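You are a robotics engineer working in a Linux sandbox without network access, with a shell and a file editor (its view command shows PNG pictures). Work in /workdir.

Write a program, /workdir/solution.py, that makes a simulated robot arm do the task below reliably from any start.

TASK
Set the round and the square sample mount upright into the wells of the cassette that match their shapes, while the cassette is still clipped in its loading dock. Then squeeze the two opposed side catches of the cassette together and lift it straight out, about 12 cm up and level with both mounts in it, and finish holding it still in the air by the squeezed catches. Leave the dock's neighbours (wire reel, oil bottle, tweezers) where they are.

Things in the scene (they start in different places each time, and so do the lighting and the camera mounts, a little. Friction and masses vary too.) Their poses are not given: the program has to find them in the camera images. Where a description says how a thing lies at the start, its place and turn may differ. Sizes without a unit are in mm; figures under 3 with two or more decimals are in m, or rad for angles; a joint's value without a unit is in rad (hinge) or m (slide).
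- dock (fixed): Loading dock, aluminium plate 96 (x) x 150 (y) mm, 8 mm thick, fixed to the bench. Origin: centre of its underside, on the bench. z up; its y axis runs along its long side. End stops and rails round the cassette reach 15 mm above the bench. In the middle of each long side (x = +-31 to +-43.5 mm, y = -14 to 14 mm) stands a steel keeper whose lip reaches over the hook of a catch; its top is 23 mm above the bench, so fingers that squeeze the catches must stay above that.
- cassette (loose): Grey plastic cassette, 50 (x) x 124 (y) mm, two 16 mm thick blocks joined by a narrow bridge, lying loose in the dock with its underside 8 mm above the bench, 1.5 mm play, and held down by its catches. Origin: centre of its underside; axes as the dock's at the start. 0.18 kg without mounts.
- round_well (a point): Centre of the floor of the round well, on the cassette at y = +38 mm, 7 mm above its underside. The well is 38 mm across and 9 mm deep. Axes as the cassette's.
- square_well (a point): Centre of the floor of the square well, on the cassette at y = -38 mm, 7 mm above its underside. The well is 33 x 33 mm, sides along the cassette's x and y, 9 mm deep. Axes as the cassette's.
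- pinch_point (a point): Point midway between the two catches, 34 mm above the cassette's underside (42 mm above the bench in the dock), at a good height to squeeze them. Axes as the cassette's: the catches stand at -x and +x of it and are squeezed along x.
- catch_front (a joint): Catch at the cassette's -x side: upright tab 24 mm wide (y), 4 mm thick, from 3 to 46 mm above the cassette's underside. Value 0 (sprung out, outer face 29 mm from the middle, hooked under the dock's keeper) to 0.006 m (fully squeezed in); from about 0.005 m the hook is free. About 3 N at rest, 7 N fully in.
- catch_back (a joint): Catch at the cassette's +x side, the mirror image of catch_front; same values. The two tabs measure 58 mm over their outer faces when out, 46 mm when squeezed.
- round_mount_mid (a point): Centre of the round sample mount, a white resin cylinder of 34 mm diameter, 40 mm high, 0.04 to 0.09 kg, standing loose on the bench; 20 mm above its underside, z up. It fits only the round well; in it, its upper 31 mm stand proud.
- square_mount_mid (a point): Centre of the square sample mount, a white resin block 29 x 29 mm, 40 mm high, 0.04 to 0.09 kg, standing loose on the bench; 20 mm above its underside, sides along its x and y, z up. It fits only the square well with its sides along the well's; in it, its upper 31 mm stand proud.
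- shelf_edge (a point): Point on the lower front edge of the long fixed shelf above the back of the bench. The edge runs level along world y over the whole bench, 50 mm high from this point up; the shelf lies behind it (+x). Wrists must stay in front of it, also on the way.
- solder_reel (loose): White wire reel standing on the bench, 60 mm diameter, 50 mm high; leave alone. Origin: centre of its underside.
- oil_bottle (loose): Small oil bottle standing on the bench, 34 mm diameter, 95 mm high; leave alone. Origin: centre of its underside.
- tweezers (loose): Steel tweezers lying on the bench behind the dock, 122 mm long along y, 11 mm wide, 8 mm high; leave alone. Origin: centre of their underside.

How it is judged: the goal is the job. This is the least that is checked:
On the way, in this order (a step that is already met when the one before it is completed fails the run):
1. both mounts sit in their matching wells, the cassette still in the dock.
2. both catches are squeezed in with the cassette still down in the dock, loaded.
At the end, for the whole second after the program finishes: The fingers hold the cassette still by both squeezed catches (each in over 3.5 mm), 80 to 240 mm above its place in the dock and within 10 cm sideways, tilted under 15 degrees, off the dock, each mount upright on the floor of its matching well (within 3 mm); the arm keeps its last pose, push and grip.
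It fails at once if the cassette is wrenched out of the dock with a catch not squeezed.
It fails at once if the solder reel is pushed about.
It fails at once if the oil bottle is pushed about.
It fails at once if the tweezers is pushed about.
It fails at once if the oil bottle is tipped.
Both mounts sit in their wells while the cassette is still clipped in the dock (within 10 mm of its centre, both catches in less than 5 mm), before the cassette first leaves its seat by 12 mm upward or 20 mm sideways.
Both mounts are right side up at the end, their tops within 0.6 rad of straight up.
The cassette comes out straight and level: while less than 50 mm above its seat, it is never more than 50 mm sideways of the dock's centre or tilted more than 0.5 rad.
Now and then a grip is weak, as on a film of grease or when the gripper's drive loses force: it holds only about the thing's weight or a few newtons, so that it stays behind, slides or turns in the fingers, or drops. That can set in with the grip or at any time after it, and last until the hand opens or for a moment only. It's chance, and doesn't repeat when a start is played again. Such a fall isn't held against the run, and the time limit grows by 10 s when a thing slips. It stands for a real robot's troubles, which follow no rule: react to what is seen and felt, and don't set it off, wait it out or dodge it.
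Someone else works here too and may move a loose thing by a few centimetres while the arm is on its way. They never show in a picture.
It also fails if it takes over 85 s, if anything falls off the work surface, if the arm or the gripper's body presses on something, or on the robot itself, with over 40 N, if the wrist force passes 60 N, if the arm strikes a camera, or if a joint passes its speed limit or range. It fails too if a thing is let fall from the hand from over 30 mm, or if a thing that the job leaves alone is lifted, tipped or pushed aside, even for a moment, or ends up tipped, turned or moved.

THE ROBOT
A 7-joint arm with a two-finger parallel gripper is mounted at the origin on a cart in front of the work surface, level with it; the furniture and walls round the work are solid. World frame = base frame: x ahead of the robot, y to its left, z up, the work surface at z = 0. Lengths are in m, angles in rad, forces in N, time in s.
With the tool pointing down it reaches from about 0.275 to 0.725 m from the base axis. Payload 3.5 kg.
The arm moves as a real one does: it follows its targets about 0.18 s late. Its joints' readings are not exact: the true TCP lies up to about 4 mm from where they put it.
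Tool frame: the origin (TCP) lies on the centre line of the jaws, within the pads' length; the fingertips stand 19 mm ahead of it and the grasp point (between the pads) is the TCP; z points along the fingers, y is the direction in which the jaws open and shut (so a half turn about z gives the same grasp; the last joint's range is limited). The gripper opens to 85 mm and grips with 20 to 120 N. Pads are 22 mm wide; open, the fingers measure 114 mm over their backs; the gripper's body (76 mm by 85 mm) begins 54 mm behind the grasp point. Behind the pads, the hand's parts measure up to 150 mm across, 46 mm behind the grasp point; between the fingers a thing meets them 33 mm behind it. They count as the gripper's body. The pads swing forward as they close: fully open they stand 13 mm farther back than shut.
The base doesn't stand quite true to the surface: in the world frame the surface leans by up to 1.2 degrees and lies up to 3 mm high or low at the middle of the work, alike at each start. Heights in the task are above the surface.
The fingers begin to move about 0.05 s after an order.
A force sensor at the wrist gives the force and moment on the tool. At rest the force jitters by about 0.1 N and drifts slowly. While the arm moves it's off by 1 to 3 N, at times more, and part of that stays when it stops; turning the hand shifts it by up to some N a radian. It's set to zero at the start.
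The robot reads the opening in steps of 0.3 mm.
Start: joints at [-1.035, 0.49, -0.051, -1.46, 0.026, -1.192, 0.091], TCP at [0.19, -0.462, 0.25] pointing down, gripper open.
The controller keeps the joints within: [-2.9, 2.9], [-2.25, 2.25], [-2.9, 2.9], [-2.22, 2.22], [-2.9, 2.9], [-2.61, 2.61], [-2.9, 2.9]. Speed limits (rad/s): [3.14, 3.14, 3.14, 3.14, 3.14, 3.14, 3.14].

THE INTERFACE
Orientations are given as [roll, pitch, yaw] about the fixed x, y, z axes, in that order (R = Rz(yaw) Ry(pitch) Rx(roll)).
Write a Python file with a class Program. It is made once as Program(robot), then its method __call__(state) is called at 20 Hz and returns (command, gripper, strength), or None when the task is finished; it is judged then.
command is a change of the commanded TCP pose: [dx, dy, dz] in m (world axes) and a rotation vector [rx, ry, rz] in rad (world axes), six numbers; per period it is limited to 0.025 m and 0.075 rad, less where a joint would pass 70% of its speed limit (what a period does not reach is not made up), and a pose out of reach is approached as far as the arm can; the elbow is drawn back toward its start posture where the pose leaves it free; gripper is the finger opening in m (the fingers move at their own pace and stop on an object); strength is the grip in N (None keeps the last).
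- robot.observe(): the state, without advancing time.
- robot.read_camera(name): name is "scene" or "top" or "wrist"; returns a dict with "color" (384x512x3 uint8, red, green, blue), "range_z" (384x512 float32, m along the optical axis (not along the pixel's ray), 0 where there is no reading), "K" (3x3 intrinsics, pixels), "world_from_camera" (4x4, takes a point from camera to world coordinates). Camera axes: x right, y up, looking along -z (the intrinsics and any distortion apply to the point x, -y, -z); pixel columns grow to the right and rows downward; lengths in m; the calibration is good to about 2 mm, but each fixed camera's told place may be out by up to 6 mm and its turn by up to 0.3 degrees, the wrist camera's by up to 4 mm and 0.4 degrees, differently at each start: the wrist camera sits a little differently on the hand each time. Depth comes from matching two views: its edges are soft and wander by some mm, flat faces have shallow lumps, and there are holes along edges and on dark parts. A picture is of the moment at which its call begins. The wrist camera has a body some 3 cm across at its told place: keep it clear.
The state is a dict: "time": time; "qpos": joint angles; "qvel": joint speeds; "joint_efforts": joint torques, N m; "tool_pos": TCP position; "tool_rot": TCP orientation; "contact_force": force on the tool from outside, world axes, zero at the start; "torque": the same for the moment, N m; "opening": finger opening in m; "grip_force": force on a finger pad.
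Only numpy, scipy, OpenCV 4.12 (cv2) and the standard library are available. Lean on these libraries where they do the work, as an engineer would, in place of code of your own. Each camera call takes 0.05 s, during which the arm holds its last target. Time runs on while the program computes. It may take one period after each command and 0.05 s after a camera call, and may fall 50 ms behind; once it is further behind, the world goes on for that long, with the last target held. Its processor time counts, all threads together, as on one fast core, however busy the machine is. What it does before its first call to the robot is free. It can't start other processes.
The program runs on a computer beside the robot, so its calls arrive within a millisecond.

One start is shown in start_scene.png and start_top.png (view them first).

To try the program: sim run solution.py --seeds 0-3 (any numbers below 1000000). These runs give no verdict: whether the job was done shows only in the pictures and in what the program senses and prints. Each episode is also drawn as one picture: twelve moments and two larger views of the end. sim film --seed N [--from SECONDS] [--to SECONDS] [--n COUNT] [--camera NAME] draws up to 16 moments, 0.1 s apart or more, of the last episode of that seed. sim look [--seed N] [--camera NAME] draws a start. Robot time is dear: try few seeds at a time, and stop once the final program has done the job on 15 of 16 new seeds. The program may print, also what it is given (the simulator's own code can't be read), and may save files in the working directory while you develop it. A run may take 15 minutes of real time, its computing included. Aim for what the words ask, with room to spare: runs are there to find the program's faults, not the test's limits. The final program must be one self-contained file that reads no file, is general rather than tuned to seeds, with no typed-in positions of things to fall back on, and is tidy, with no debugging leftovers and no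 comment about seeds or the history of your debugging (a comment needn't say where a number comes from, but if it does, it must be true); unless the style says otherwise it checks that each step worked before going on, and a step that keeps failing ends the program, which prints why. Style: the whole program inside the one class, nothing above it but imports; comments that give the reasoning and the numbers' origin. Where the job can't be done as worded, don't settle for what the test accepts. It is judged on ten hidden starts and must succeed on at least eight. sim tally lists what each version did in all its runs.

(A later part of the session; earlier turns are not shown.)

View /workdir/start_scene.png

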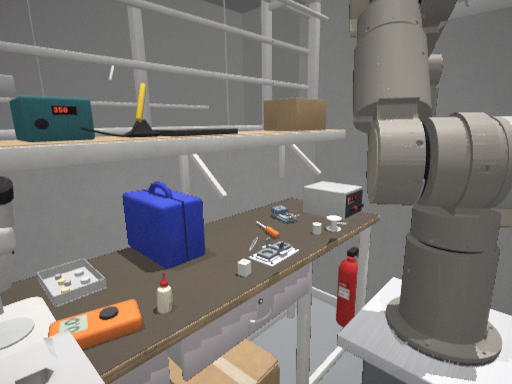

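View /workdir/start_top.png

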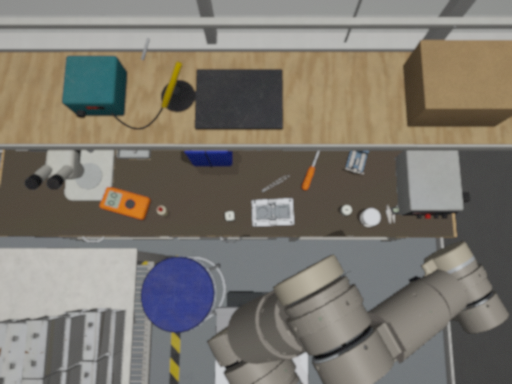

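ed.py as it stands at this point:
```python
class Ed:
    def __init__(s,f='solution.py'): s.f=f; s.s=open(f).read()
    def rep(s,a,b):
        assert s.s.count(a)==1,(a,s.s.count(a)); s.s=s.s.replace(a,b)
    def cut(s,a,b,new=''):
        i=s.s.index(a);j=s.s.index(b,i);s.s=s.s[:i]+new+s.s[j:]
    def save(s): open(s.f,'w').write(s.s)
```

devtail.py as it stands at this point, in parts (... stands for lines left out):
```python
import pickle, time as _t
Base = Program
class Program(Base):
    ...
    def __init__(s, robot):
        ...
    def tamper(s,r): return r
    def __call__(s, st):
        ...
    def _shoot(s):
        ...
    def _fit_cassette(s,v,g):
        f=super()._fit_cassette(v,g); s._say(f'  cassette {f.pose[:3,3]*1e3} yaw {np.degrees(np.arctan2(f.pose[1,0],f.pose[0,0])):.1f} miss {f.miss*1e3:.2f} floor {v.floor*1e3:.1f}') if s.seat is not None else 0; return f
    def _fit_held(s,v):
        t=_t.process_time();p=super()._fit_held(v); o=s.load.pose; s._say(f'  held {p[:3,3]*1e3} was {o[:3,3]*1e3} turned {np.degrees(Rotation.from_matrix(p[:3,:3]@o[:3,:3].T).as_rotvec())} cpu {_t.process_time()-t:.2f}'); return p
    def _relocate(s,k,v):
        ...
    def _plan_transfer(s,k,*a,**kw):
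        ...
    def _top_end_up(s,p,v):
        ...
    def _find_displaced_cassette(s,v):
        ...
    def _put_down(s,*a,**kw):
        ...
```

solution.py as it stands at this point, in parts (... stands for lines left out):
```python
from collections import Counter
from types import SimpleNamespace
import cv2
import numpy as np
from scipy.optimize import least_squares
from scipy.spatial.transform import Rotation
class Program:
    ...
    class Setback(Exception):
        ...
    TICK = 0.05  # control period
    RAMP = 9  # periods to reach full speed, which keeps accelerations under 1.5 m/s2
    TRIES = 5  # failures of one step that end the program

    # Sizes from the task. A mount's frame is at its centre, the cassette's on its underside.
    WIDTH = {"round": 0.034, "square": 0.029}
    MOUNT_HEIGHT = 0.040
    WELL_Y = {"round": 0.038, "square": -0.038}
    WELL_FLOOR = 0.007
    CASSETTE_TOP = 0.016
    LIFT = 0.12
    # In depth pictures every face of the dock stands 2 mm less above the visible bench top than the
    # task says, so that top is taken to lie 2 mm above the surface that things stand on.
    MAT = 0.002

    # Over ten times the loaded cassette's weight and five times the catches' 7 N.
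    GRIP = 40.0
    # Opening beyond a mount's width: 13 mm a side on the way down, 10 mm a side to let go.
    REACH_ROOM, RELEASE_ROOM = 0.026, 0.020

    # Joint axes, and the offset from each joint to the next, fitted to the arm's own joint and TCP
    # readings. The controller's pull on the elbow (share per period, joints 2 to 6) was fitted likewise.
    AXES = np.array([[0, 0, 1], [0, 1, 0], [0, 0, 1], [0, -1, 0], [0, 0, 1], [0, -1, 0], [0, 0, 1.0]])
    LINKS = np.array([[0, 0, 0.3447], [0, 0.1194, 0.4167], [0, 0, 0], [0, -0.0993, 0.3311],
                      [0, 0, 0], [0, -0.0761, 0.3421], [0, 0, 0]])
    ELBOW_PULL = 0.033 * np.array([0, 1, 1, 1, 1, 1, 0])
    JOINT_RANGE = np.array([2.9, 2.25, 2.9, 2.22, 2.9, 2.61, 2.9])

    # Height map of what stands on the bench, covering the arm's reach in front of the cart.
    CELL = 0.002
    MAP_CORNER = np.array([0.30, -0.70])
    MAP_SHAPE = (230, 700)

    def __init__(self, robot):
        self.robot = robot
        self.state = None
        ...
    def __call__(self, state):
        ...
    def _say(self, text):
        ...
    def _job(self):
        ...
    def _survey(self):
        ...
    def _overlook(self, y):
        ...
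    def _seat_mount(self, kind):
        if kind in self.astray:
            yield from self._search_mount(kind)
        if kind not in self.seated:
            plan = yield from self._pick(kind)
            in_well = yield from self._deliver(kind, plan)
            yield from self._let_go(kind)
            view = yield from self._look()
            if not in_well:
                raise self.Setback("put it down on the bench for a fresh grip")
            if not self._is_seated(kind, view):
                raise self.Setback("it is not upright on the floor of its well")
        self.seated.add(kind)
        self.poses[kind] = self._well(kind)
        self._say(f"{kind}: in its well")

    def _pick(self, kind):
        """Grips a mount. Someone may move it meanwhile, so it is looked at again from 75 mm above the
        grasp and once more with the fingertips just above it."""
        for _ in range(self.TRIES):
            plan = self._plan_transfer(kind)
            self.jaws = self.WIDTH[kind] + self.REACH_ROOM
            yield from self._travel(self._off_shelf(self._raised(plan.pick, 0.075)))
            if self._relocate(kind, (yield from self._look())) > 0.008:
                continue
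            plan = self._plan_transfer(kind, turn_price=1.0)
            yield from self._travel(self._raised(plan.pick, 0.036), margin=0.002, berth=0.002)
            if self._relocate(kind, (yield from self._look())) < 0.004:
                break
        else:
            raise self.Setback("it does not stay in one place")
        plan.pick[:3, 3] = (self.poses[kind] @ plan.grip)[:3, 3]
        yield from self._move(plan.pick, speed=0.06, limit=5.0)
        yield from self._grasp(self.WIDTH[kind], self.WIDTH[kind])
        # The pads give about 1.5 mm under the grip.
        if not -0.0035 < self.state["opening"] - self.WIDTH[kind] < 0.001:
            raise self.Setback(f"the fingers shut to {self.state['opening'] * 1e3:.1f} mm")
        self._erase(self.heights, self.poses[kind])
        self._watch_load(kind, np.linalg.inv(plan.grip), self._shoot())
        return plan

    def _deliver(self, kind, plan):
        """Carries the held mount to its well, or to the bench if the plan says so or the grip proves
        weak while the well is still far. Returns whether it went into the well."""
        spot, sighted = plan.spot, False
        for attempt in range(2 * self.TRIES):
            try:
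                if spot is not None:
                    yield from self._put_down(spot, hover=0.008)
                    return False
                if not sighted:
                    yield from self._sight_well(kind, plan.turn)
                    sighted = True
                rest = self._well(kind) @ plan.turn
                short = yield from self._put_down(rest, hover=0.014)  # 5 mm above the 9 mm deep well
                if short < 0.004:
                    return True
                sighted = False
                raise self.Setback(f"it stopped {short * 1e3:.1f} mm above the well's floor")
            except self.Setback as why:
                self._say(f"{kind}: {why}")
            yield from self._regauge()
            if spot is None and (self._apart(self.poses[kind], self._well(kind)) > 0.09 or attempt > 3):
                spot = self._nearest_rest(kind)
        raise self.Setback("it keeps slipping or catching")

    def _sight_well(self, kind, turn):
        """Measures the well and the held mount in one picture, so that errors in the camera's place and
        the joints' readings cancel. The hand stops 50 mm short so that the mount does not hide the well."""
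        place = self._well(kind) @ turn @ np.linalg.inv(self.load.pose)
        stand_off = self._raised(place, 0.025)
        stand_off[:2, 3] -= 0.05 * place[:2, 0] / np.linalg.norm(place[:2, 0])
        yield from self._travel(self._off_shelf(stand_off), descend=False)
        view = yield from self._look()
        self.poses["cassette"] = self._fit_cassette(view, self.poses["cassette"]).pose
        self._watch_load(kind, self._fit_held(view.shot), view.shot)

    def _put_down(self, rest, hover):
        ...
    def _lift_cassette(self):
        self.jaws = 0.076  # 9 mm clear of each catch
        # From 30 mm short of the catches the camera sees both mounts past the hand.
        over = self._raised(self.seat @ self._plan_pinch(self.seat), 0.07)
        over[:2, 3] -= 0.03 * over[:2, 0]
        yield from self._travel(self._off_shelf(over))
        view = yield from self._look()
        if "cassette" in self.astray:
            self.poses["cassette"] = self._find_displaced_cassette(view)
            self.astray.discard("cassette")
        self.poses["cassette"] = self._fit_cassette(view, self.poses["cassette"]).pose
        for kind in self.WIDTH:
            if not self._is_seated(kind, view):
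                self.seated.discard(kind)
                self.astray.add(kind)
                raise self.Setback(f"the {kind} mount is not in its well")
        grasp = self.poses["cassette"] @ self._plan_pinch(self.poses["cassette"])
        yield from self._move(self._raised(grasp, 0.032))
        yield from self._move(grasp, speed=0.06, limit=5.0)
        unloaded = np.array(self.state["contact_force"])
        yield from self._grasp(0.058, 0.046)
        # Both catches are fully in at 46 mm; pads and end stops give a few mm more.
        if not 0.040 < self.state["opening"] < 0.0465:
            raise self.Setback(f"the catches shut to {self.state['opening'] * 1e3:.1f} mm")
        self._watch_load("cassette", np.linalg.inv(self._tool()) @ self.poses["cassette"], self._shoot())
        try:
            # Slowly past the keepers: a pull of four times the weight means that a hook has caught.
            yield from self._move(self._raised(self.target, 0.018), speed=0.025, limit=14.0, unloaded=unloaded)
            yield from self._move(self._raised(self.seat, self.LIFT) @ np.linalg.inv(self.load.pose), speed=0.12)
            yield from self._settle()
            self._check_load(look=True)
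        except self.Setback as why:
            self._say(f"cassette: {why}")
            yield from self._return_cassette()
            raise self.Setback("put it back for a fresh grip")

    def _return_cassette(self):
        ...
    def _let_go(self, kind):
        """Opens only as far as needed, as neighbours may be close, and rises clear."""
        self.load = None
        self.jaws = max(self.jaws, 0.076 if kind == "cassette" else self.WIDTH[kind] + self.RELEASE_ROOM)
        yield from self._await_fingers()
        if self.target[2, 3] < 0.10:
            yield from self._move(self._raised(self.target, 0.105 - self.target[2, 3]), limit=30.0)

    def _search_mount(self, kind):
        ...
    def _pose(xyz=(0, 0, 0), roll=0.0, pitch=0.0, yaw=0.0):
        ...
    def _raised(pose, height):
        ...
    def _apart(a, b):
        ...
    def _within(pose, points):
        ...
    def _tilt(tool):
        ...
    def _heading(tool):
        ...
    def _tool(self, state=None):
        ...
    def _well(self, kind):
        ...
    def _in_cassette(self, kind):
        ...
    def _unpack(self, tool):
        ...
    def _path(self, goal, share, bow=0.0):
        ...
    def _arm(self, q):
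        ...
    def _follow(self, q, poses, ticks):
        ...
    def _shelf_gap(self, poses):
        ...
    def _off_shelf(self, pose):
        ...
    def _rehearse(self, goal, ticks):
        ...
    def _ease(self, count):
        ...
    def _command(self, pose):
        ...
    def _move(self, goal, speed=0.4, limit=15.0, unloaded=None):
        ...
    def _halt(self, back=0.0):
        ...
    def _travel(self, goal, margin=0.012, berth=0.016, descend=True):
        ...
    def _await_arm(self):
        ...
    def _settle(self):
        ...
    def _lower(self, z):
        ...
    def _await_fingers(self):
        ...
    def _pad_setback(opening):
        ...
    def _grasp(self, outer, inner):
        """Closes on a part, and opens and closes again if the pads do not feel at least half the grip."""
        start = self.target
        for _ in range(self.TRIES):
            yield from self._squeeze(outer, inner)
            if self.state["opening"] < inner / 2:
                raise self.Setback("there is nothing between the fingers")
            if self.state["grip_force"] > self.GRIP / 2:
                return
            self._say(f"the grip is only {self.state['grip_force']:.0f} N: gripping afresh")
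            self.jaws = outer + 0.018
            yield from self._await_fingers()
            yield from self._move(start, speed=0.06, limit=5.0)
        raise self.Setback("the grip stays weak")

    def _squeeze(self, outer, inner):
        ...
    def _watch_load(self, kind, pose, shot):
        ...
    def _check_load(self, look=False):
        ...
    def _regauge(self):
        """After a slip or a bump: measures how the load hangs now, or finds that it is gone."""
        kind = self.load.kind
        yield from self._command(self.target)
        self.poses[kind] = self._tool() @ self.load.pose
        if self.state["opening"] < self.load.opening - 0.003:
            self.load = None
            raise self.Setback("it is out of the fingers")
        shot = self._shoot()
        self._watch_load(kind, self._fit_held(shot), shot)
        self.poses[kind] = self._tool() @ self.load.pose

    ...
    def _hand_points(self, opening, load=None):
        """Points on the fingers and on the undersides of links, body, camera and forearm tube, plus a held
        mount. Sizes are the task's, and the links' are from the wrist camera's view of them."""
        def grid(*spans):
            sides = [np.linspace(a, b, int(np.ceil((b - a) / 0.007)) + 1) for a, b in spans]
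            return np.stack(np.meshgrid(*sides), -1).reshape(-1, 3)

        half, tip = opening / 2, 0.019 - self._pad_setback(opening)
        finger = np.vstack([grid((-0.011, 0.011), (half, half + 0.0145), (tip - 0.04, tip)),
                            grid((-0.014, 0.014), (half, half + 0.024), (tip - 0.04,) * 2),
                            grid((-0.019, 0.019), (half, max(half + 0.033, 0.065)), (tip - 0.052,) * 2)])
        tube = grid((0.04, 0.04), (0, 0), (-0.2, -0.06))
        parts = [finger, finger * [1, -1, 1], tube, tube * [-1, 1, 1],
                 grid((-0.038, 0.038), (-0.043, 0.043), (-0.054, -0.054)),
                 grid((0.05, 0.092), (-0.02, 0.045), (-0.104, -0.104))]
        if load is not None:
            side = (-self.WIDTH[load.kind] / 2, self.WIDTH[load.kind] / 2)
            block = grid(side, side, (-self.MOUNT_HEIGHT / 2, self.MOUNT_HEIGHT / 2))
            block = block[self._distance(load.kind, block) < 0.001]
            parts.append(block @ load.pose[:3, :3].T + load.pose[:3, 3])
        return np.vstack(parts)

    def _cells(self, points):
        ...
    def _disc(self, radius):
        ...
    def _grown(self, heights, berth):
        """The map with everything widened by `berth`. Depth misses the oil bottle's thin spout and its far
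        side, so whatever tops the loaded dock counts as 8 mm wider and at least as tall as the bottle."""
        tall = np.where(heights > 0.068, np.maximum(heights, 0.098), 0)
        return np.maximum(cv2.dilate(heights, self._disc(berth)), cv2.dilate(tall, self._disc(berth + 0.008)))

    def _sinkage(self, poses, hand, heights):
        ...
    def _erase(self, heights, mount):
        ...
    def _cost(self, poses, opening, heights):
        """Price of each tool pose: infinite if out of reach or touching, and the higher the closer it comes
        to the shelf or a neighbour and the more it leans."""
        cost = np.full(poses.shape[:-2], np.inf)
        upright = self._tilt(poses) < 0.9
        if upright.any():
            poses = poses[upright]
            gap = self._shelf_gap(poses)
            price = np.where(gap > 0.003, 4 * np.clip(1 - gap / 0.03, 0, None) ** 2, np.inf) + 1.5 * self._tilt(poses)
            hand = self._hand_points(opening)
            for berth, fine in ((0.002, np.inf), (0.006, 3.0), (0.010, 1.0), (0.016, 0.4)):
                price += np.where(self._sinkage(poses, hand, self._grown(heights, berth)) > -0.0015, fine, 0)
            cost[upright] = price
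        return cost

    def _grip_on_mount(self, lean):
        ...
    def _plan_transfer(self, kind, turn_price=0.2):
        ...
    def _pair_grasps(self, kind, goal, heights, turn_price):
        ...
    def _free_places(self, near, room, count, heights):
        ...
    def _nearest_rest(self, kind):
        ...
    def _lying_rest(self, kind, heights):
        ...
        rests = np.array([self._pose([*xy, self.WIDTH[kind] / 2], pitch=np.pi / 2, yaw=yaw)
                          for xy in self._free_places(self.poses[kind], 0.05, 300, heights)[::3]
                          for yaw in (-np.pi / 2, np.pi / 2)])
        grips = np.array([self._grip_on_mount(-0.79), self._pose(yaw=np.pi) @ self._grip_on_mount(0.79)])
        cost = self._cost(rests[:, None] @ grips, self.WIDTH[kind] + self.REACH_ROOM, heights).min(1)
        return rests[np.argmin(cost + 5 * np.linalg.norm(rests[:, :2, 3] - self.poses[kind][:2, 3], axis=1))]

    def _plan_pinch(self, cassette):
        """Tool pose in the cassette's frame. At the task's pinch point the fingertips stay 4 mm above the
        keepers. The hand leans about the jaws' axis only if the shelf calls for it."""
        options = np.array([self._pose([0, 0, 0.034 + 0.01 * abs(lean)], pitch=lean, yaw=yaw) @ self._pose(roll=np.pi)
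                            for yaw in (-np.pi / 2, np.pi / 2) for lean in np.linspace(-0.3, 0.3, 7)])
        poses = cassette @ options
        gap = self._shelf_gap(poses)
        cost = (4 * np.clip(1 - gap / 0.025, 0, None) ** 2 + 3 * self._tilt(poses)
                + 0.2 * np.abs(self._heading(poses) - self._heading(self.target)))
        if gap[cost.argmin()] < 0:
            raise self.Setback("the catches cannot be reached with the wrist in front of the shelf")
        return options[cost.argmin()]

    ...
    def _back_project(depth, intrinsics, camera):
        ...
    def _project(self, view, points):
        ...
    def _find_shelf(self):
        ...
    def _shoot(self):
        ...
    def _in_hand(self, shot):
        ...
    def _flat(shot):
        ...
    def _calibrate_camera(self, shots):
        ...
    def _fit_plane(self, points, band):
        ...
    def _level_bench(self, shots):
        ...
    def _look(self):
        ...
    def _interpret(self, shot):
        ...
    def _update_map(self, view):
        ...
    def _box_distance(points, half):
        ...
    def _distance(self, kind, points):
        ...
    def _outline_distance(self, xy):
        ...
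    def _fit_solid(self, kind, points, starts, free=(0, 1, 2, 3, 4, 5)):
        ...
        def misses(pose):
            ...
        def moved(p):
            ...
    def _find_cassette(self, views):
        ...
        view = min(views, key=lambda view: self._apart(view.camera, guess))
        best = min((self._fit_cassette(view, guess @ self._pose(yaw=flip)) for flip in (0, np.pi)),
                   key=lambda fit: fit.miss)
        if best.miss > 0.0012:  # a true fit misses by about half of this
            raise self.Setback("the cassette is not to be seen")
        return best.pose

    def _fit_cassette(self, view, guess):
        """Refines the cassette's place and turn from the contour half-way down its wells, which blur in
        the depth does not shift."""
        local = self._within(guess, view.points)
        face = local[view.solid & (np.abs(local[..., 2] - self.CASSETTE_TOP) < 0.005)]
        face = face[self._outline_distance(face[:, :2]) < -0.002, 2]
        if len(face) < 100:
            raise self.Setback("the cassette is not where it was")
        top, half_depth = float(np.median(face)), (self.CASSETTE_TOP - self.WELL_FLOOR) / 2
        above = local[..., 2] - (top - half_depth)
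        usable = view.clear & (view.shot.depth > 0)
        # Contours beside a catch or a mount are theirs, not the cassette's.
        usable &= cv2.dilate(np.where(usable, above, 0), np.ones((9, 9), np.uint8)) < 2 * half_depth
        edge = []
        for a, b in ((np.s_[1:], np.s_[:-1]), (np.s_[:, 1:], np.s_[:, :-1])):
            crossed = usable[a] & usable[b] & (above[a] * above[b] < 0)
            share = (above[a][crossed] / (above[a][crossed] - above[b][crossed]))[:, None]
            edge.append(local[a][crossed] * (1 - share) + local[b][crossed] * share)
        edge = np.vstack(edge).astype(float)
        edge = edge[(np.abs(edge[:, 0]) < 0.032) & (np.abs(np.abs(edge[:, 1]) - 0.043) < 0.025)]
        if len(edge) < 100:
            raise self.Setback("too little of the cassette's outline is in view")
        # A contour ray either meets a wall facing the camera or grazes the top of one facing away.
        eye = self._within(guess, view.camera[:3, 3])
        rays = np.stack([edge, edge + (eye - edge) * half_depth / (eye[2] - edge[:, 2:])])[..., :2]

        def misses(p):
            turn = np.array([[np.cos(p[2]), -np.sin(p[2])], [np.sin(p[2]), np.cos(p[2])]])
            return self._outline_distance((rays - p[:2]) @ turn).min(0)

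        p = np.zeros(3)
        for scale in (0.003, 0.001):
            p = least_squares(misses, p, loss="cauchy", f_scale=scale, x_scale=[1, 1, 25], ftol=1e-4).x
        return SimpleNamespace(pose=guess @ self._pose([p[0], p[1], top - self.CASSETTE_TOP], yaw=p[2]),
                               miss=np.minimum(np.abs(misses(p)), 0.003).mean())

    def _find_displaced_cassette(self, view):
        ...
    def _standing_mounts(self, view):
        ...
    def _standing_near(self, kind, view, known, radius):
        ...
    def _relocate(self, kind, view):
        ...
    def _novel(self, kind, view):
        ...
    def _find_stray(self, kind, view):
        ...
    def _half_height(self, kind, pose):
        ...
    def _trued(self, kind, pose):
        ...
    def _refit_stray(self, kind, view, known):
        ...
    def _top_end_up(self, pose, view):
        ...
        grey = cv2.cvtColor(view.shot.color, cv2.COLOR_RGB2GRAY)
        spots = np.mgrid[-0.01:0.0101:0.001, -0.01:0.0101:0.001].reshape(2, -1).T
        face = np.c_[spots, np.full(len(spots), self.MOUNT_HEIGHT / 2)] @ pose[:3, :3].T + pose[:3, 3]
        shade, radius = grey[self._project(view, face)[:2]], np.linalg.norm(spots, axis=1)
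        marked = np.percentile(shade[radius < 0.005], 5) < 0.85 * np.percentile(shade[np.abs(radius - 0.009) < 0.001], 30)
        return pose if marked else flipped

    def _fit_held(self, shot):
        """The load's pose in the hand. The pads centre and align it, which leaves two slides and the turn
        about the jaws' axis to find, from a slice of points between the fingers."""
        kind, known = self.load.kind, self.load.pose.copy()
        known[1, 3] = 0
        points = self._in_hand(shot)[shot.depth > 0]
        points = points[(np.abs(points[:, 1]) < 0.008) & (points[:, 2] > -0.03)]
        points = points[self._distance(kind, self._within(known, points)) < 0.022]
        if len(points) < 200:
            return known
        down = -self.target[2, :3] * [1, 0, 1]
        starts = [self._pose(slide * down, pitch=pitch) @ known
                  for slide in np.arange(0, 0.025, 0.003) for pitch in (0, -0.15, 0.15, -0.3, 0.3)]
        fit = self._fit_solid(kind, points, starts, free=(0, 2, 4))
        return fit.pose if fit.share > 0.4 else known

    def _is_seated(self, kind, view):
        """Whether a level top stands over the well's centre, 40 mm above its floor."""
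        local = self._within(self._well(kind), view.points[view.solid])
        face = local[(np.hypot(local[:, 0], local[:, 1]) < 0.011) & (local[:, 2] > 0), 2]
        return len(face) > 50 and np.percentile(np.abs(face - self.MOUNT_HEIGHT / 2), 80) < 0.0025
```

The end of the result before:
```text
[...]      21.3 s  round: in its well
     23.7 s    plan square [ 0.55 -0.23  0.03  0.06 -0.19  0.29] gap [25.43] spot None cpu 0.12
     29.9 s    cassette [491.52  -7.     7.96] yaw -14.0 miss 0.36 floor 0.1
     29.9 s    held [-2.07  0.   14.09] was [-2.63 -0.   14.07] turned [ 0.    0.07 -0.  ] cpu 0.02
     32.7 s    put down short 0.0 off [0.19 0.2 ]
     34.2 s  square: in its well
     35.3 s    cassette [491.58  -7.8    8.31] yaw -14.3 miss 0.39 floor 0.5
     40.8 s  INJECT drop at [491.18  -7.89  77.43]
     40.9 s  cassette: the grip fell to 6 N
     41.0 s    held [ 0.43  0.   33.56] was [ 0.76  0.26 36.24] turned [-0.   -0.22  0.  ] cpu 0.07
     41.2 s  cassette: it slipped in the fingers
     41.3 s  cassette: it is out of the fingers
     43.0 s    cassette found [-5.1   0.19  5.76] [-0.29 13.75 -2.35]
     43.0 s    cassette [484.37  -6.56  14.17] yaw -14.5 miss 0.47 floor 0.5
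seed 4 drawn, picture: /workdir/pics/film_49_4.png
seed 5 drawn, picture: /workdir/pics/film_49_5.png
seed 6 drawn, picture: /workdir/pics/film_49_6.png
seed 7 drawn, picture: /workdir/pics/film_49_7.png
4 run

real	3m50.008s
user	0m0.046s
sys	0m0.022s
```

```bash
cd /workdir; cat > ld.py <<'E'
import pickle,numpy as np,cv2,time
from solution import *
np.set_printoptions(precision=3,suppress=True,linewidth=170)
def load(n):
    d=pickle.load(open(f'd/r_{n}.pkl','rb'));p=Program(None)
    p.bench=d['bench'];p.camera_shift=d['shift'];p.poses=dict(d['poses']);p.seat=d['seat'];p.heights=d['heights'].copy();p.backdrop=d['backdrop'];p.bare=d['bare'];p.home=d['home'];p.shelf_x=d['shelf'];p.state=d['log'][-1];p.target=d['log'][-1]['target']
    return p,d
def show(h,f,z=2.5):
    im=cv2.applyColorMap(np.clip(h[::-1,::-1]/.1*255,0,255).astype('u1'),cv2.COLORMAP_JET);cv2.imwrite(f,cv2.resize(im,None,fx=z,fy=z,interpolation=0))
E
python3 - <<'E'
from ld import *
p,d=load(1190)
print(p.poses['square'],p.poses['cassette'])
k='square';h=p.heights.copy();p._erase(h,p.poses[k])
turns=np.array([p._pose(yaw=y) for y in np.arange(4)*np.pi/2]);grips=np.array([p._grip_on_mount(l) for l in np.arange(-.5,.55,.1)])
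for M,o in ((p.poses[k],.055),(p._well(k),.049)):
    P=M@turns[:,None]@grips;F=P.reshape(-1,4,4)
    print(p._heading(P[:,5]));print(p._shelf_gap(F).reshape(4,-1)*1e3);print(p._sinkage(F,p._hand_points(o),p._grown(h,.002)).reshape(4,-1)*1e3)
show(np.vstack([p.heights[80:160,450:600],p._grown(h,.002)[80:160,450:600]]),'a.png',5)
class Rb:
    def read_camera(s,n): return pickle.load(open('d/s_73328.pkl','rb'))['scene']
p.robot=Rb();p.shelf_x=p._find_shelf();print(p.shelf_x)
C=p._pose([.49158,-.0078,.0083],yaw=np.radians(-14.3))@p._pose([-.0061,0,.0058])@p._pose(pitch=np.radians(13.75))
p.target=p._pose([.49,0,.1],roll=np.pi,yaw=1.32)
for hd in (1.32,-1.82):
  p.target=p._pose([.49,0,.1],roll=np.pi,yaw=hd)
  try: g=C@p._plan_pinch(C);print(p._unpack(g),p._shelf_gap(np.array([g,p._raised(g,.032)])))
  except Exception as e: print(e)
p,d=load(82049);last=None
for l in d['log']:
    if 28<l['time']<51 and round(l['time']*20)%5==0: print('%.2f'%l['time'],p._unpack(l['tool']),round(l['opening']*1e3))
E
```

View /workdir/a.png

View /workdir/pics/film_49_7.png

```text
[[ 0.848 -0.53   0.     0.559]
 [ 0.53   0.848  0.     0.292]
 [ 0.     0.     1.     0.02 ]
 [ 0.     0.     0.     1.   ]] [[ 0.993  0.115  0.     0.491]
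 [-0.115  0.993  0.    -0.041]
 [ 0.     0.     1.     0.008]
 [ 0.     0.     0.     1.   ]]
[ 0.558  2.129 -2.583 -1.012]
[[-1000.       46.271    33.533    21.419     9.947    -0.894   -26.469   -55.23    -83.682  -111.366 -1000.   ]
 [  -81.882   -66.251   -49.994   -33.12    -15.633     2.439    21.006    39.891    58.834    77.5      95.531]
 [-1000.    -1000.    -1000.    -1000.    -1000.    -1000.    -1000.    -1000.    -1000.    -1000.    -1000.   ]
 [   93.951    77.5      58.834    39.891    21.006     2.439   -15.633   -33.12    -49.994   -66.251   -81.882]]
[[ 78.881  79.684  80.271  80.49   80.228  79.414  78.58   78.305  77.02   75.401  73.608]
 [-19.119 -18.316 -17.729 -17.51  -17.772 -18.586  14.477  18.436  22.532  26.839  31.457]
 [ 73.608  75.401  77.02   78.305  78.58   79.414  80.228  80.49   80.271  79.684  78.881]
 [ 31.457  26.839  22.532  18.436  14.477 -18.586 -17.772 -17.51  -17.729 -18.316 -19.119]]
[-0.115  1.455  3.026 -1.686]
[[-1000.    -1000.      117.638   103.452    88.812    63.278    35.724     6.87    -22.676   -52.433   -81.99 ]
 [   26.444    28.75     33.313    40.552    50.622    63.278    77.915    73.21     66.229    60.364    55.616]
 [-1000.    -1000.    -1000.    -1000.    -1000.    -1000.    -1000.    -1000.    -1000.    -1000.    -1000.   ]
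 [   55.616    60.364    66.229    73.21     77.915    63.278    50.622    40.552    33.313    28.75     26.444]]
[[ 1.551  2.403  3.188  3.436  3.041  2.221  2.954  3.2    2.952  2.394  1.542]
 [-8.913 -8.061 -7.436 -7.001 -7.2   -7.655 -7.123 -6.878 -7.311 -7.936 -8.788]
 [ 1.542  2.394  2.952  3.2    2.954  2.221  3.041  3.436  3.188  2.403  1.551]
 [-8.788 -7.936 -7.311 -6.878 -7.123 -7.655 -7.2   -7.001 -7.436 -8.061 -8.913]]
0.6238018870353699
[ 0.493 -0.008  0.047  0.059  0.233  1.321] [0.001 0.001]
[ 0.493 -0.008  0.047  0.059  0.233 -1.82 ] [0.001 0.001]
28.24 [ 0.516 -0.006  0.091  0.008 -0.003 -1.788] 54
28.49 [ 0.516 -0.006  0.103  0.006 -0.001 -1.787] 54
28.74 [ 0.516 -0.006  0.104  0.005 -0.    -1.787] 54
28.99 [ 0.518 -0.009  0.106  0.003 -0.004 -1.762] 55
29.24 [ 0.52  -0.042  0.107 -0.006 -0.017 -1.579] 55
29.49 [ 0.523 -0.097  0.108 -0.022 -0.037 -1.286] 55
29.74 [ 0.526 -0.153  0.109 -0.038 -0.056 -0.977] 55
29.99 [ 0.528 -0.203  0.111 -0.053 -0.075 -0.712] 55
30.24 [ 0.53  -0.219  0.111 -0.058 -0.081 -0.615] 55
30.49 [ 0.53  -0.22   0.109 -0.056 -0.082 -0.606] 55
31.00 [ 0.531 -0.22   0.106 -0.056 -0.085 -0.596] 55
31.25 [ 0.528 -0.218  0.075 -0.048 -0.082 -0.543] 55
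31.50 [ 0.528 -0.219  0.071 -0.049 -0.084 -0.528] 55
31.75 [ 0.53  -0.219  0.071 -0.049 -0.087 -0.527] 55
32.00 [ 0.53  -0.219  0.07  -0.049 -0.087 -0.527] 55
32.25 [ 0.53  -0.219  0.065 -0.049 -0.086 -0.527] 55
32.50 [ 0.529 -0.219  0.052 -0.049 -0.085 -0.527] 55
32.75 [ 0.53  -0.219  0.039 -0.049 -0.085 -0.527] 55
33.00 [ 0.53  -0.219  0.035 -0.049 -0.086 -0.527] 55
33.25 [ 0.53  -0.219  0.034 -0.049 -0.087 -0.527] 42
33.50 [ 0.53  -0.219  0.034 -0.049 -0.087 -0.527] 36
33.75 [ 0.53  -0.219  0.034 -0.049 -0.087 -0.527] 31
34.00 [ 0.53  -0.219  0.034 -0.049 -0.087 -0.527] 28
34.25 [ 0.53  -0.219  0.034 -0.049 -0.086 -0.527] 28
34.50 [ 0.53  -0.219  0.034 -0.049 -0.086 -0.527] 28
34.75 [ 0.528 -0.218  0.043 -0.048 -0.082 -0.527] 28
35.00 [ 0.531 -0.219  0.078 -0.05  -0.089 -0.527] 28
35.25 [ 0.53  -0.219  0.099 -0.05  -0.088 -0.527] 28
35.50 [ 0.529 -0.217  0.101 -0.049 -0.084 -0.539] 28
35.75 [ 0.53  -0.202  0.103 -0.055 -0.081 -0.651] 28
36.00 [ 0.527 -0.167  0.104 -0.062 -0.062 -0.873] 28
36.25 [ 0.522 -0.129  0.102 -0.071 -0.038 -1.123] 28
36.50 [ 0.518 -0.091  0.102 -0.08  -0.017 -1.374] 28
36.75 [ 0.515 -0.055  0.102 -0.089  0.003 -1.614] 28
37.00 [ 0.512 -0.033  0.102 -0.094  0.015 -1.753] 28
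37.25 [ 0.512 -0.03   0.101 -0.097  0.019 -1.783] 28
37.50 [ 0.511 -0.031  0.102 -0.097  0.021 -1.786] 28
37.75 [ 0.511 -0.031  0.102 -0.097  0.021 -1.787] 28
38.00 [ 0.51  -0.035  0.101 -0.097  0.02  -1.784] 28
38.25 [ 0.504 -0.061  0.096 -0.099  0.02  -1.778] 28
38.50 [ 0.501 -0.078  0.093 -0.1    0.02  -1.772] 28
38.75 [ 0.502 -0.079  0.089 -0.099  0.014 -1.768] 28
39.00 [ 0.5   -0.079  0.068 -0.099  0.021 -1.768] 28
39.25 [ 0.5   -0.08   0.063 -0.1    0.02  -1.769] 28
41.00 [ 0.501 -0.08   0.049 -0.1    0.02  -1.769] 34
41.25 [ 0.501 -0.08   0.049 -0.1    0.019 -1.769] 49
41.50 [ 0.499 -0.079  0.053 -0.1    0.023 -1.769] 49
41.75 [ 0.501 -0.079  0.092 -0.098  0.019 -1.769] 49
42.00 [ 0.5   -0.08   0.104 -0.1    0.02  -1.77 ] 49
42.25 [ 0.5   -0.08   0.105 -0.1    0.02  -1.769] 49
42.50 [ 0.502 -0.074  0.106 -0.091  0.019 -1.771] 76
42.75 [ 0.511 -0.029  0.111 -0.027  0.003 -1.775] 76
43.00 [ 0.514 -0.013  0.112 -0.002 -0.001 -1.778] 76
43.25 [ 0.515 -0.01   0.113  0.001 -0.002 -1.778] 76
43.75 [ 0.515 -0.013  0.111  0.002 -0.005 -1.778] 76
44.00 [ 0.509 -0.036  0.083 -0.001  0.002 -1.784] 76
44.25 [ 0.509 -0.042  0.075  0.    -0.002 -1.784] 76
44.50 [ 0.509 -0.042  0.068  0.001 -0.002 -1.783] 76
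44.75 [ 0.509 -0.042  0.054  0.001 -0.001 -1.784] 76
45.00 [ 0.509 -0.043  0.044  0.001 -0.    -1.784] 76
45.25 [ 0.509 -0.042  0.043  0.001 -0.001 -1.784] 76
45.50 [ 0.509 -0.042  0.043  0.001 -0.001 -1.784] 65
45.75 [ 0.509 -0.042  0.043  0.001 -0.001 -1.784] 62
46.00 [ 0.509 -0.043  0.043  0.001 -0.001 -1.784] 55
46.25 [ 0.509 -0.043  0.044  0.    -0.001 -1.784] 50
46.50 [ 0.509 -0.043  0.045  0.    -0.001 -1.784] 44
46.75 [ 0.509 -0.043  0.045  0.001 -0.001 -1.784] 44
47.00 [ 0.509 -0.043  0.045  0.    -0.001 -1.784] 44
47.25 [ 0.509 -0.043  0.045  0.001 -0.001 -1.784] 43
47.50 [ 0.508 -0.042  0.048  0.001  0.    -1.784] 43
47.75 [ 0.508 -0.042  0.053  0.002  0.001 -1.784] 43
48.00 [ 0.509 -0.042  0.058  0.001 -0.001 -1.784] 43
48.25 [ 0.509 -0.043  0.062  0.001 -0.001 -1.784] 43
48.50 [ 0.509 -0.043  0.063  0.001 -0.001 -1.784] 43
48.75 [ 0.509 -0.042  0.066  0.001 -0.001 -1.784] 43
49.00 [ 0.509 -0.042  0.082  0.    -0.003 -1.783] 43
49.25 [ 0.509 -0.042  0.105  0.001 -0.004 -1.782] 43
49.50 [ 0.509 -0.042  0.128  0.001 -0.004 -1.78 ] 43
49.75 [ 0.508 -0.041  0.151  0.001 -0.004 -1.779] 43
50.00 [ 0.508 -0.041  0.163  0.001 -0.003 -1.778] 43
50.25 [ 0.507 -0.041  0.164  0.    -0.002 -1.778] 43
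```

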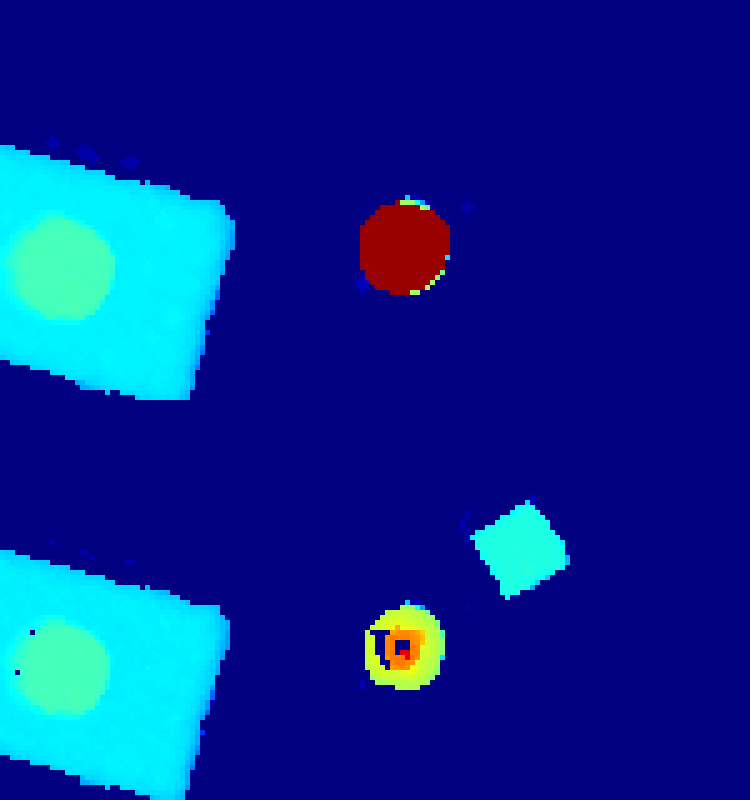

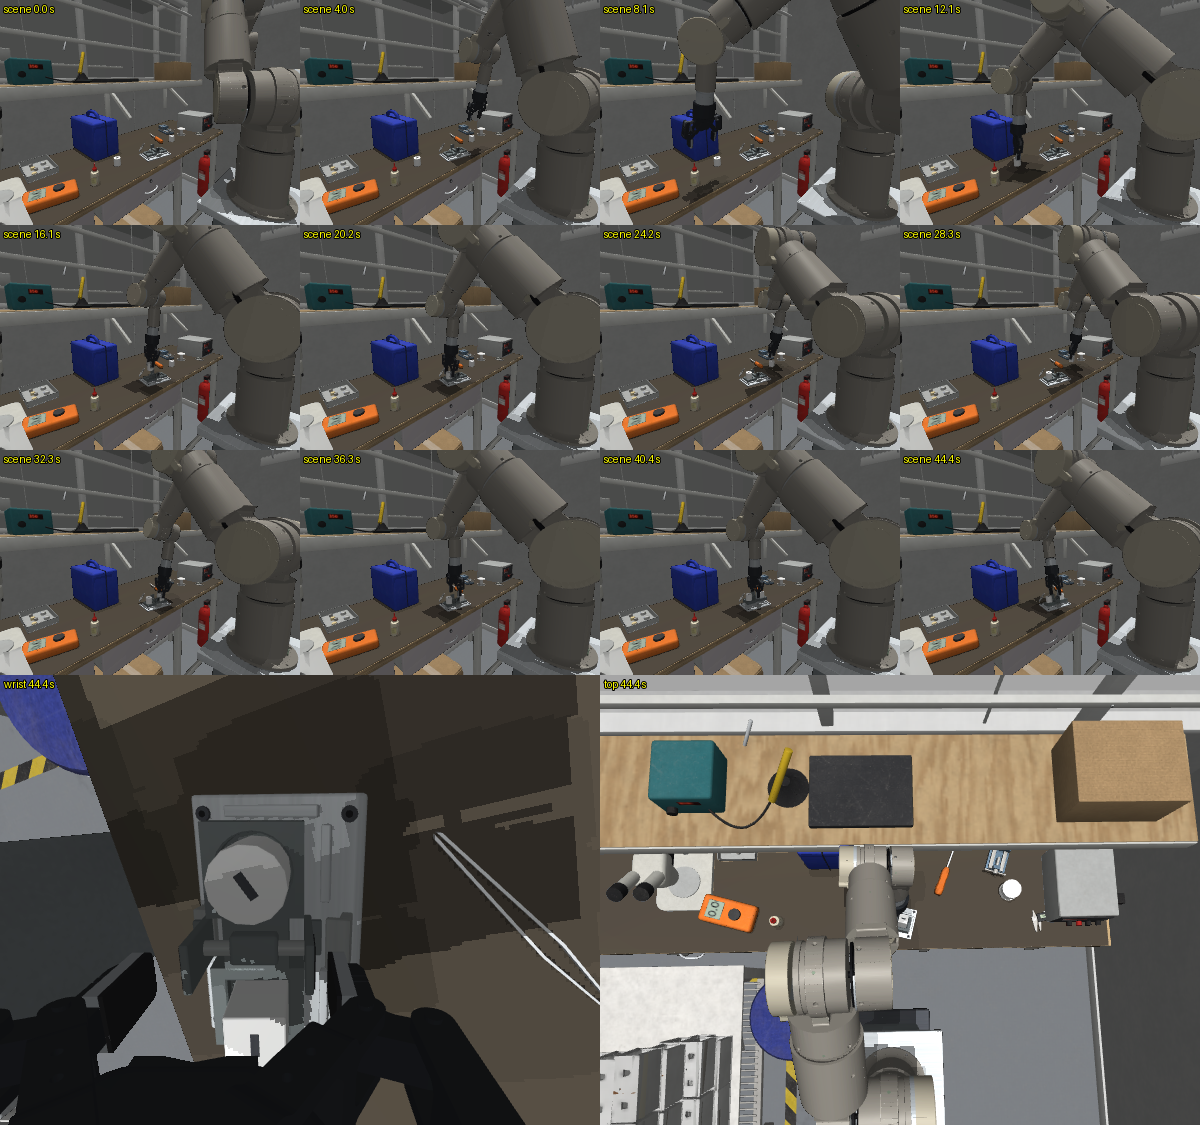

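```bash
cd /workdir; python3 - <<'E'
from ld import *
p,d=load(1190)
im=np.zeros((520,1500,3),np.uint8);c=np.array([.521,.339])
for k,s in enumerate([d['shots'][3],d['shots'][4],d['shots'][-1]]):
    p.heights[:]=0;v=p._interpret(s);P=v.points[v.solid];q=P[(np.linalg.norm(P[:,:2]-c,axis=1)<.03)&(P[:,2]>.055)]
    m=cv2.minEnclosingCircle(q[:,:2]*1000);print(m,q[:,2].max());cc=np.array(m[0])/1000
    P=v.points[s.depth>0];ok=v.solid[s.depth>0]
    for x,o in zip(P,ok):
        r=np.linalg.norm(x[:2]-cc)
        if r<.04 and x[2]>0: im[int(500-x[2]*4000),int(k*250+r*4000)]=(255,255,255) if o else (0,0,255)
im[::40,::3]=(0,150,0) ;im[20::40,::6]=(0,90,0)
s=d['shots'][0];L=p._in_hand(s)[s.depth>0];L=L[L[:,2]<.02]
for z in np.arange(-.1,-.03,.01):
    q=L[(L[:,2]>z)&(L[:,2]<z+.01)]
    if len(q): print(round(z,2),np.percentile(q[:,0],99.5),np.percentile(q[:,1],[.5,99.5]))
cv2.imwrite('a.png',im[:,:800])
E
```

View /workdir/a.png

```text
((519.4430541992188, 338.46630859375), 14.288931846618652) 0.08960678
((518.7457885742188, 339.3595886230469), 13.841256141662598) 0.07574008
((523.57568359375, 337.022216796875), 13.13283920288086) 0.075272344
-0.08 0.01996504 [-0.031  0.07 ]
-0.07 0.017641068 [-0.038  0.072]
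-0.06 0.017465426 [-0.05   0.074]
-0.05 0.013784442 [-0.062  0.074]
-0.04 0.013619363 [-0.07   0.072]
-0.03 0.011659825 [-0.074  0.065]
```

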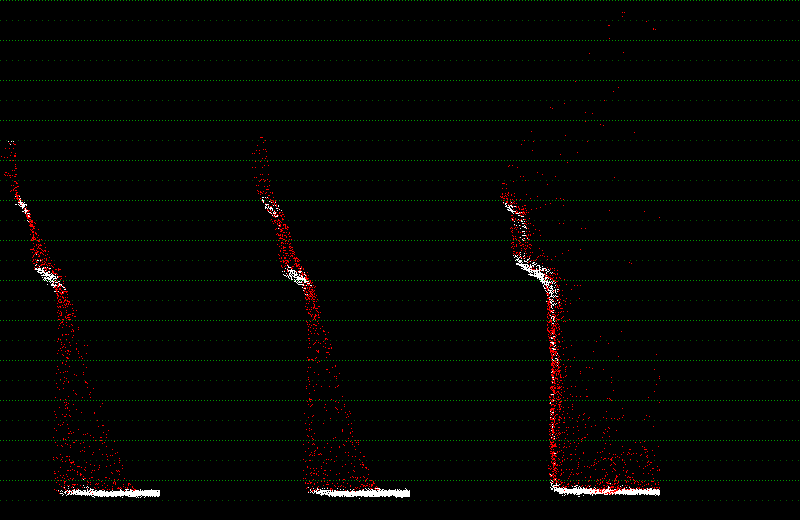

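```bash
cd /workdir; python3 - <<'E'
from ed import Ed
e=Ed()
e.rep('''        mount. Sizes are the task's, and the links' are from the wrist camera's view of them."""''','''        mount. Sizes are the task's, but for the links' and the body's taper: the wrist camera sees nothing
        of the hand beyond x = 20 mm within 80 mm behind the TCP."""''')
e.rep('''                 grid((-0.038, 0.038), (-0.043, 0.043), (-0.054, -0.054)),
''','''                 grid((-0.024, 0.024), (-0.043, 0.043), (-0.054, -0.054)),
                 grid((-0.038, 0.038), (-0.043, 0.043), (-0.078, -0.078)),
''')
e.rep('''Depth misses the oil bottle's thin spout and its far
        side, so whatever tops the loaded dock counts as 8 mm wider and at least as tall as the bottle."""''','''Depth shows the oil bottle's cap (70 mm up, 8 mm radius)
        but not its spout or far side, so anything that high counts as the whole 34 x 95 mm bottle."""''')
e.rep('''            plan = yield from self._pick(kind)
            in_well = yield from self._deliver(kind, plan)
            yield from self._let_go(kind)
            view = yield from self._look()
            if not in_well:
                raise self.Setback("put it down on the bench for a fresh grip")
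            if not self._is_seated(kind, view):
''','''            for _ in range(self.TRIES):
                plan = yield from self._pick(kind)
                in_well = yield from self._deliver(kind, plan)
                yield from self._let_go(kind)
                if in_well:
                    break
                self._say(f"{kind}: put down on the bench for a fresh grip")
            if not self._is_seated(kind, (yield from self._look())):
''')
e.rep('''                    yield from self._put_down(spot, hover=0.008)
''','''                    yield from self._put_down(spot, hover=0.008)
                    self.poses[kind] = spot
''')
e.rep("self.jaws = 0.076  # 9 mm clear of each catch","self.jaws = self.PINCH_OPENING")
e.rep('0.076 if kind == "cassette"','self.PINCH_OPENING if kind == "cassette"')
e.rep('''    REACH_ROOM, RELEASE_ROOM = 0.026, 0.020
''','''    REACH_ROOM, RELEASE_ROOM = 0.026, 0.020
    PINCH_OPENING = 0.08  # 11 mm clear of each catch
''')
e.rep('''        grasp = self.poses["cassette"] @ self._plan_pinch(self.poses["cassette"])
''','''        cassette = self._squared_up(self.poses["cassette"])
        grasp = cassette @ self._plan_pinch(cassette)
''')
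e.rep('''        self._watch_load("cassette", np.linalg.inv(self._tool()) @ self.poses["cassette"], self._shoot())
''','''        shot = self._shoot()
        self._watch_load("cassette", self._fit_held("cassette", np.linalg.inv(self._tool()) @ cassette, shot), shot)
''')
e.rep("self._fit_held(view.shot)","self._fit_held(kind, self.load.pose, view.shot)")
e.rep("self._watch_load(kind, self._fit_held(shot), shot)","self._watch_load(kind, self._fit_held(kind, self.load.pose, shot), shot)")
e.rep("def _fit_held(self, shot):","def _fit_held(self, kind, known, shot):")
e.rep("kind, known = self.load.kind, self.load.pose.copy()","known = known.copy()")
e.rep('''    def _plan_pinch(self''','''    def _squared_up(self, cassette):
        """The pose that level jaws will give a cassette that lies with one hook on top of its keeper. Tilting
        the hand to match it instead could put the wrist into the shelf."""
        across = np.cross(cassette[:3, 1], [0, 0, 1])
        pose = cassette @ self._pose([0, 0, self.PINCH_HEIGHT])
        pose[:3, 0] = across / np.linalg.norm(across)
        pose[:3, 2] = np.cross(pose[:3, 0], pose[:3, 1])
        return pose @ self._pose([0, 0, -self.PINCH_HEIGHT])

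    def _plan_pinch(self''')
e.rep('''        options = np.array([self._pose([0, 0, 0.034 + 0.01 * abs(lean)], pitch=lean, yaw=yaw) @ self._pose(roll=np.pi)
''','''        options = np.array([self._pose([0, 0, self.PINCH_HEIGHT + 0.01 * abs(lean)], np.pi, lean, yaw)
''')
e.rep("    LIFT = 0.12\n","    PINCH_HEIGHT = 0.034\n    LIFT = 0.12\n")
e.rep("if gap[cost.argmin()] < 0:","if gap[cost.argmin()] < self.LEAST_GAP:")
e.rep("gap > 0.003, 4","gap > self.LEAST_GAP, 4")
e.rep('''
    # Height map of what''','''    # The shelf's measured place scatters by 2.7 mm between starts. Plans aim for 25 to 30 mm from it.
    LEAST_GAP = 0.006

    # Height map of what''')
e.cut('''        face = local[view.solid & (np.abs(local[..., 2] - self.CASSETTE_TOP)''','''        above = local[..., 2] - (top''','''        top, half_depth = self._top_face(local[view.solid]), (self.CASSETTE_TOP - self.WELL_FLOOR) / 2
        if top is None:
            raise self.Setback("the cassette is not where it was")
''')
e.rep('''    def _fit_cassette(self''','''    def _top_face(self, local):
        """Height of the cassette's top face among points in its supposed frame; None if it is not in view."""
        face = local[np.abs(local[:, 2] - self.CASSETTE_TOP) < 0.005]
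        face = face[self._outline_distance(face[:, :2]) < -0.002, 2]
        return float(np.median(face)) if len(face) > 100 else None

    def _fit_cassette(self''')
e.s=e.s[:e.s.index('    def _is_seated')]+'''    def _is_seated(self, kind, view):
        """Whether a level top stands 31 mm proud over the well's centre. A square mount lying across the well
        would be 2 mm lower, one standing on its rim 9 mm higher."""
        local = self._within(self.poses["cassette"], view.points[view.solid])
        top = self._top_face(local) or self.CASSETTE_TOP
        proud = local[np.hypot(local[:, 0], local[:, 1] - self.WELL_Y[kind]) < 0.011, 2] - top
        proud = proud[proud > 0.01]
        return len(proud) > 50 and np.percentile(np.abs(proud - 0.031), 80) < 0.0016
'''
e.save()
e=Ed('devtail.py')
e.rep("def _fit_held(s,v):","def _fit_held(s,k,o,v):");e.rep("super()._fit_held(v); o=s.load.pose;","super()._fit_held(k,o,v);");e.save()
E
cat > mc.py <<'E'
from ld import *
import sys
p,d=load(1190);rng=np.random.default_rng(int(sys.argv[1]));p.shelf_x=.619
cells=np.stack(np.indices(p.MAP_SHAPE),-1)*p.CELL+p.MAP_CORNER
base=p.backdrop.copy();seat0=p.seat
base[np.linalg.norm(cells-[.52,.339],axis=-1)<.03]=0
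base[(cells[...,1]<-.3)&(cells[...,1]>-.44)&(cells[...,0]<.6)]=0
loc=(cells-seat0[:2,3])@seat0[:2,:2];m=p._box_distance(loc,[.052,.079])<0;dock=np.where(m,base,0);base[m]=0
fail=0;N=70
for it in range(N):
    C=p._pose([rng.uniform(.46,.558),rng.uniform(-.08,.12),.008],yaw=rng.uniform(-.5,.45))
    src=((cells-C[:2,3])@C[:2,:2])@seat0[:2,:2].T+seat0[:2,3];h=np.maximum(base,dock[p._cells(src)])
    side=rng.choice([-1,1]);k=rng.choice(['square','square','round']);lying=len(sys.argv)>2
    while 1:
        m=np.array([rng.uniform(.44,.6),side*rng.uniform(.2,.39)])
        if h[np.linalg.norm(cells-m,axis=-1)<.04].max()<.01:break
    a=rng.uniform(0,7);r=np.linalg.norm(cells-(m+(.058 if side>0 else .07)*np.array([np.cos(a),np.sin(a)])),axis=-1)
    if not lying: h=np.maximum(h,np.select([r<.008,r<.017],[.074,.057]) if side>0 else np.where(r<.03,.05,0)).astype('f4')
    p.heights=h;p.backdrop=h.copy();p.seat=C;p.poses['cassette']=C;p.target=p._overlook(.3)
    p.poses[k]=p._pose([*m,p.WIDTH[k]/2 if lying else .02],pitch=np.pi/2*lying,yaw=rng.uniform(0,7))
    try:
        pl=p._plan_transfer(k);p._plan_pinch(C)
        if lying and pl.spot is not None:
            p.poses[k]=pl.spot;pl2=p._plan_transfer(k);print('two-step',pl2.spot is None,end='; ')
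    except p.Setback as e: fail+=1;print('\n',k,m,'yaw',np.arctan2(p.poses[k][1,1],p.poses[k][0,1]).round(2),'nb',round(a,2),C[:2,3],e)
print(fail,N)
E
export OMP_NUM_THREADS=1; for i in 1 2 3; do python3 mc.py $i > mc$i.txt & done; python3 mc.py 4 l; wait; cat mc?.txt
```

```text
two-step True; two-step True; 
 square [ 0.553 -0.379] yaw 2.5 nb 4.66 [0.555 0.106] no grasp keeps clear of the shelf and the neighbours
two-step False; two-step True; two-step True; two-step True; 
 square [ 0.58  -0.374] yaw 2.12 nb 1.63 [0.49  0.081] no grasp keeps clear of the shelf and the neighbours
two-step True; two-step True; two-step True; two-step True; 
 square [ 0.56  -0.313] yaw -0.3 nb 3.68 [0.496 0.03 ] no grasp keeps clear of the shelf and the neighbours

 round [ 0.573 -0.267] yaw 0.68 nb 4.44 [ 0.508 -0.057] no grasp keeps clear of the shelf and the neighbours
two-step True; two-step True; two-step True; two-step False; two-step True; two-step True; two-step True; two-step False; two-step True; two-step True; two-step False; two-step True; two-step True; two-step True; 
 round [ 0.557 -0.368] yaw 1.16 nb 3.97 [0.474 0.099] no grasp keeps clear of the shelf and the neighbours

 square [ 0.574 -0.328] yaw 1.93 nb 1.74 [0.492 0.071] no grasp keeps clear of the shelf and the neighbours
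two-step True; two-step True; two-step True; two-step True; 
 square [ 0.557 -0.303] yaw 0.47 nb 2.27 [0.495 0.064] no grasp keeps clear of the shelf and the neighbours
two-step True; two-step True; two-step True; two-step True; two-step True; 
 square [ 0.54  -0.243] yaw 2.3 nb 6.4 [0.476 0.103] no grasp keeps clear of the shelf and the neighbours
two-step True; two-step True; two-step True; two-step True; two-step True; two-step True; two-step True; two-step True; two-step True; two-step True; two-step True; two-step True; two-step True; two-step True; two-step True; two-step True; 
 round [ 0.569 -0.315] yaw 0.71 nb 3.0 [0.542 0.092] no grasp keeps clear of the shelf and the neighbours

 round [ 0.55  -0.258] yaw 0.97 nb 2.81 [ 0.476 -0.077] no grasp keeps clear of the shelf and the neighbours
two-step True; 10 70

 square [ 0.595 -0.254] yaw -1.61 nb 5.24 [0.497 0.021] no grasp keeps clear of the shelf and the neighbours

 square [0.455 0.383] yaw -2.35 nb 5.27 [ 0.491 -0.076] no grasp keeps clear of the shelf and the neighbours

 square [0.597 0.201] yaw 1.98 nb 2.56 [ 0.466 -0.07 ] no grasp keeps clear of the shelf and the neighbours

 square [ 0.579 -0.237] yaw -1.96 nb 0.73 [0.506 0.08 ] no grasp keeps clear of the shelf and the neighbours

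 square [0.555 0.275] yaw 2.03 nb 2.01 [0.514 0.105] no grasp keeps clear of the shelf and the neighbours
5 70

 square [0.584 0.359] yaw 2.1 nb 2.7 [ 0.47  -0.072] no grasp keeps clear of the shelf and the neighbours

 square [ 0.581 -0.306] yaw 2.92 nb 5.0 [0.538 0.001] no grasp keeps clear of the shelf and the neighbours

 square [0.585 0.327] yaw -2.91 nb 1.44 [ 0.514 -0.022] no grasp keeps clear of the shelf and the neighbours

 square [0.592 0.229] yaw 0.03 nb 3.63 [0.485 0.005] no grasp keeps clear of the shelf and the neighbours

 square [ 0.598 -0.247] yaw -1.66 nb 4.19 [ 0.477 -0.049] no grasp keeps clear of the shelf and the neighbours

 square [ 0.561 -0.269] yaw 3.09 nb 4.59 [ 0.532 -0.044] no grasp keeps clear of the shelf and the neighbours

 square [0.588 0.298] yaw -0.71 nb 3.32 [0.547 0.042] no grasp keeps clear of the shelf and the neighbours

 square [ 0.575 -0.332] yaw 2.7 nb 3.65 [ 0.545 -0.074] no grasp keeps clear of the shelf and the neighbours
8 70

 square [0.586 0.275] yaw -2.28 nb 2.44 [0.48  0.068] no grasp keeps clear of the shelf and the neighbours

 square [ 0.526 -0.378] yaw -1.81 nb 0.88 [ 0.474 -0.024] no grasp keeps clear of the shelf and the neighbours

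 square [0.561 0.294] yaw -0.28 nb 2.98 [0.539 0.112] no grasp keeps clear of the shelf and the neighbours

 square [0.592 0.21 ] yaw 1.85 nb 2.66 [ 0.51  -0.001] no grasp keeps clear of the shelf and the neighbours

 square [0.557 0.378] yaw 2.05 nb 6.86 [ 0.471 -0.015] no grasp keeps clear of the shelf and the neighbours

 square [ 0.569 -0.269] yaw -0.31 nb 1.27 [ 0.474 -0.044] no grasp keeps clear of the shelf and the neighbours
6 70
```

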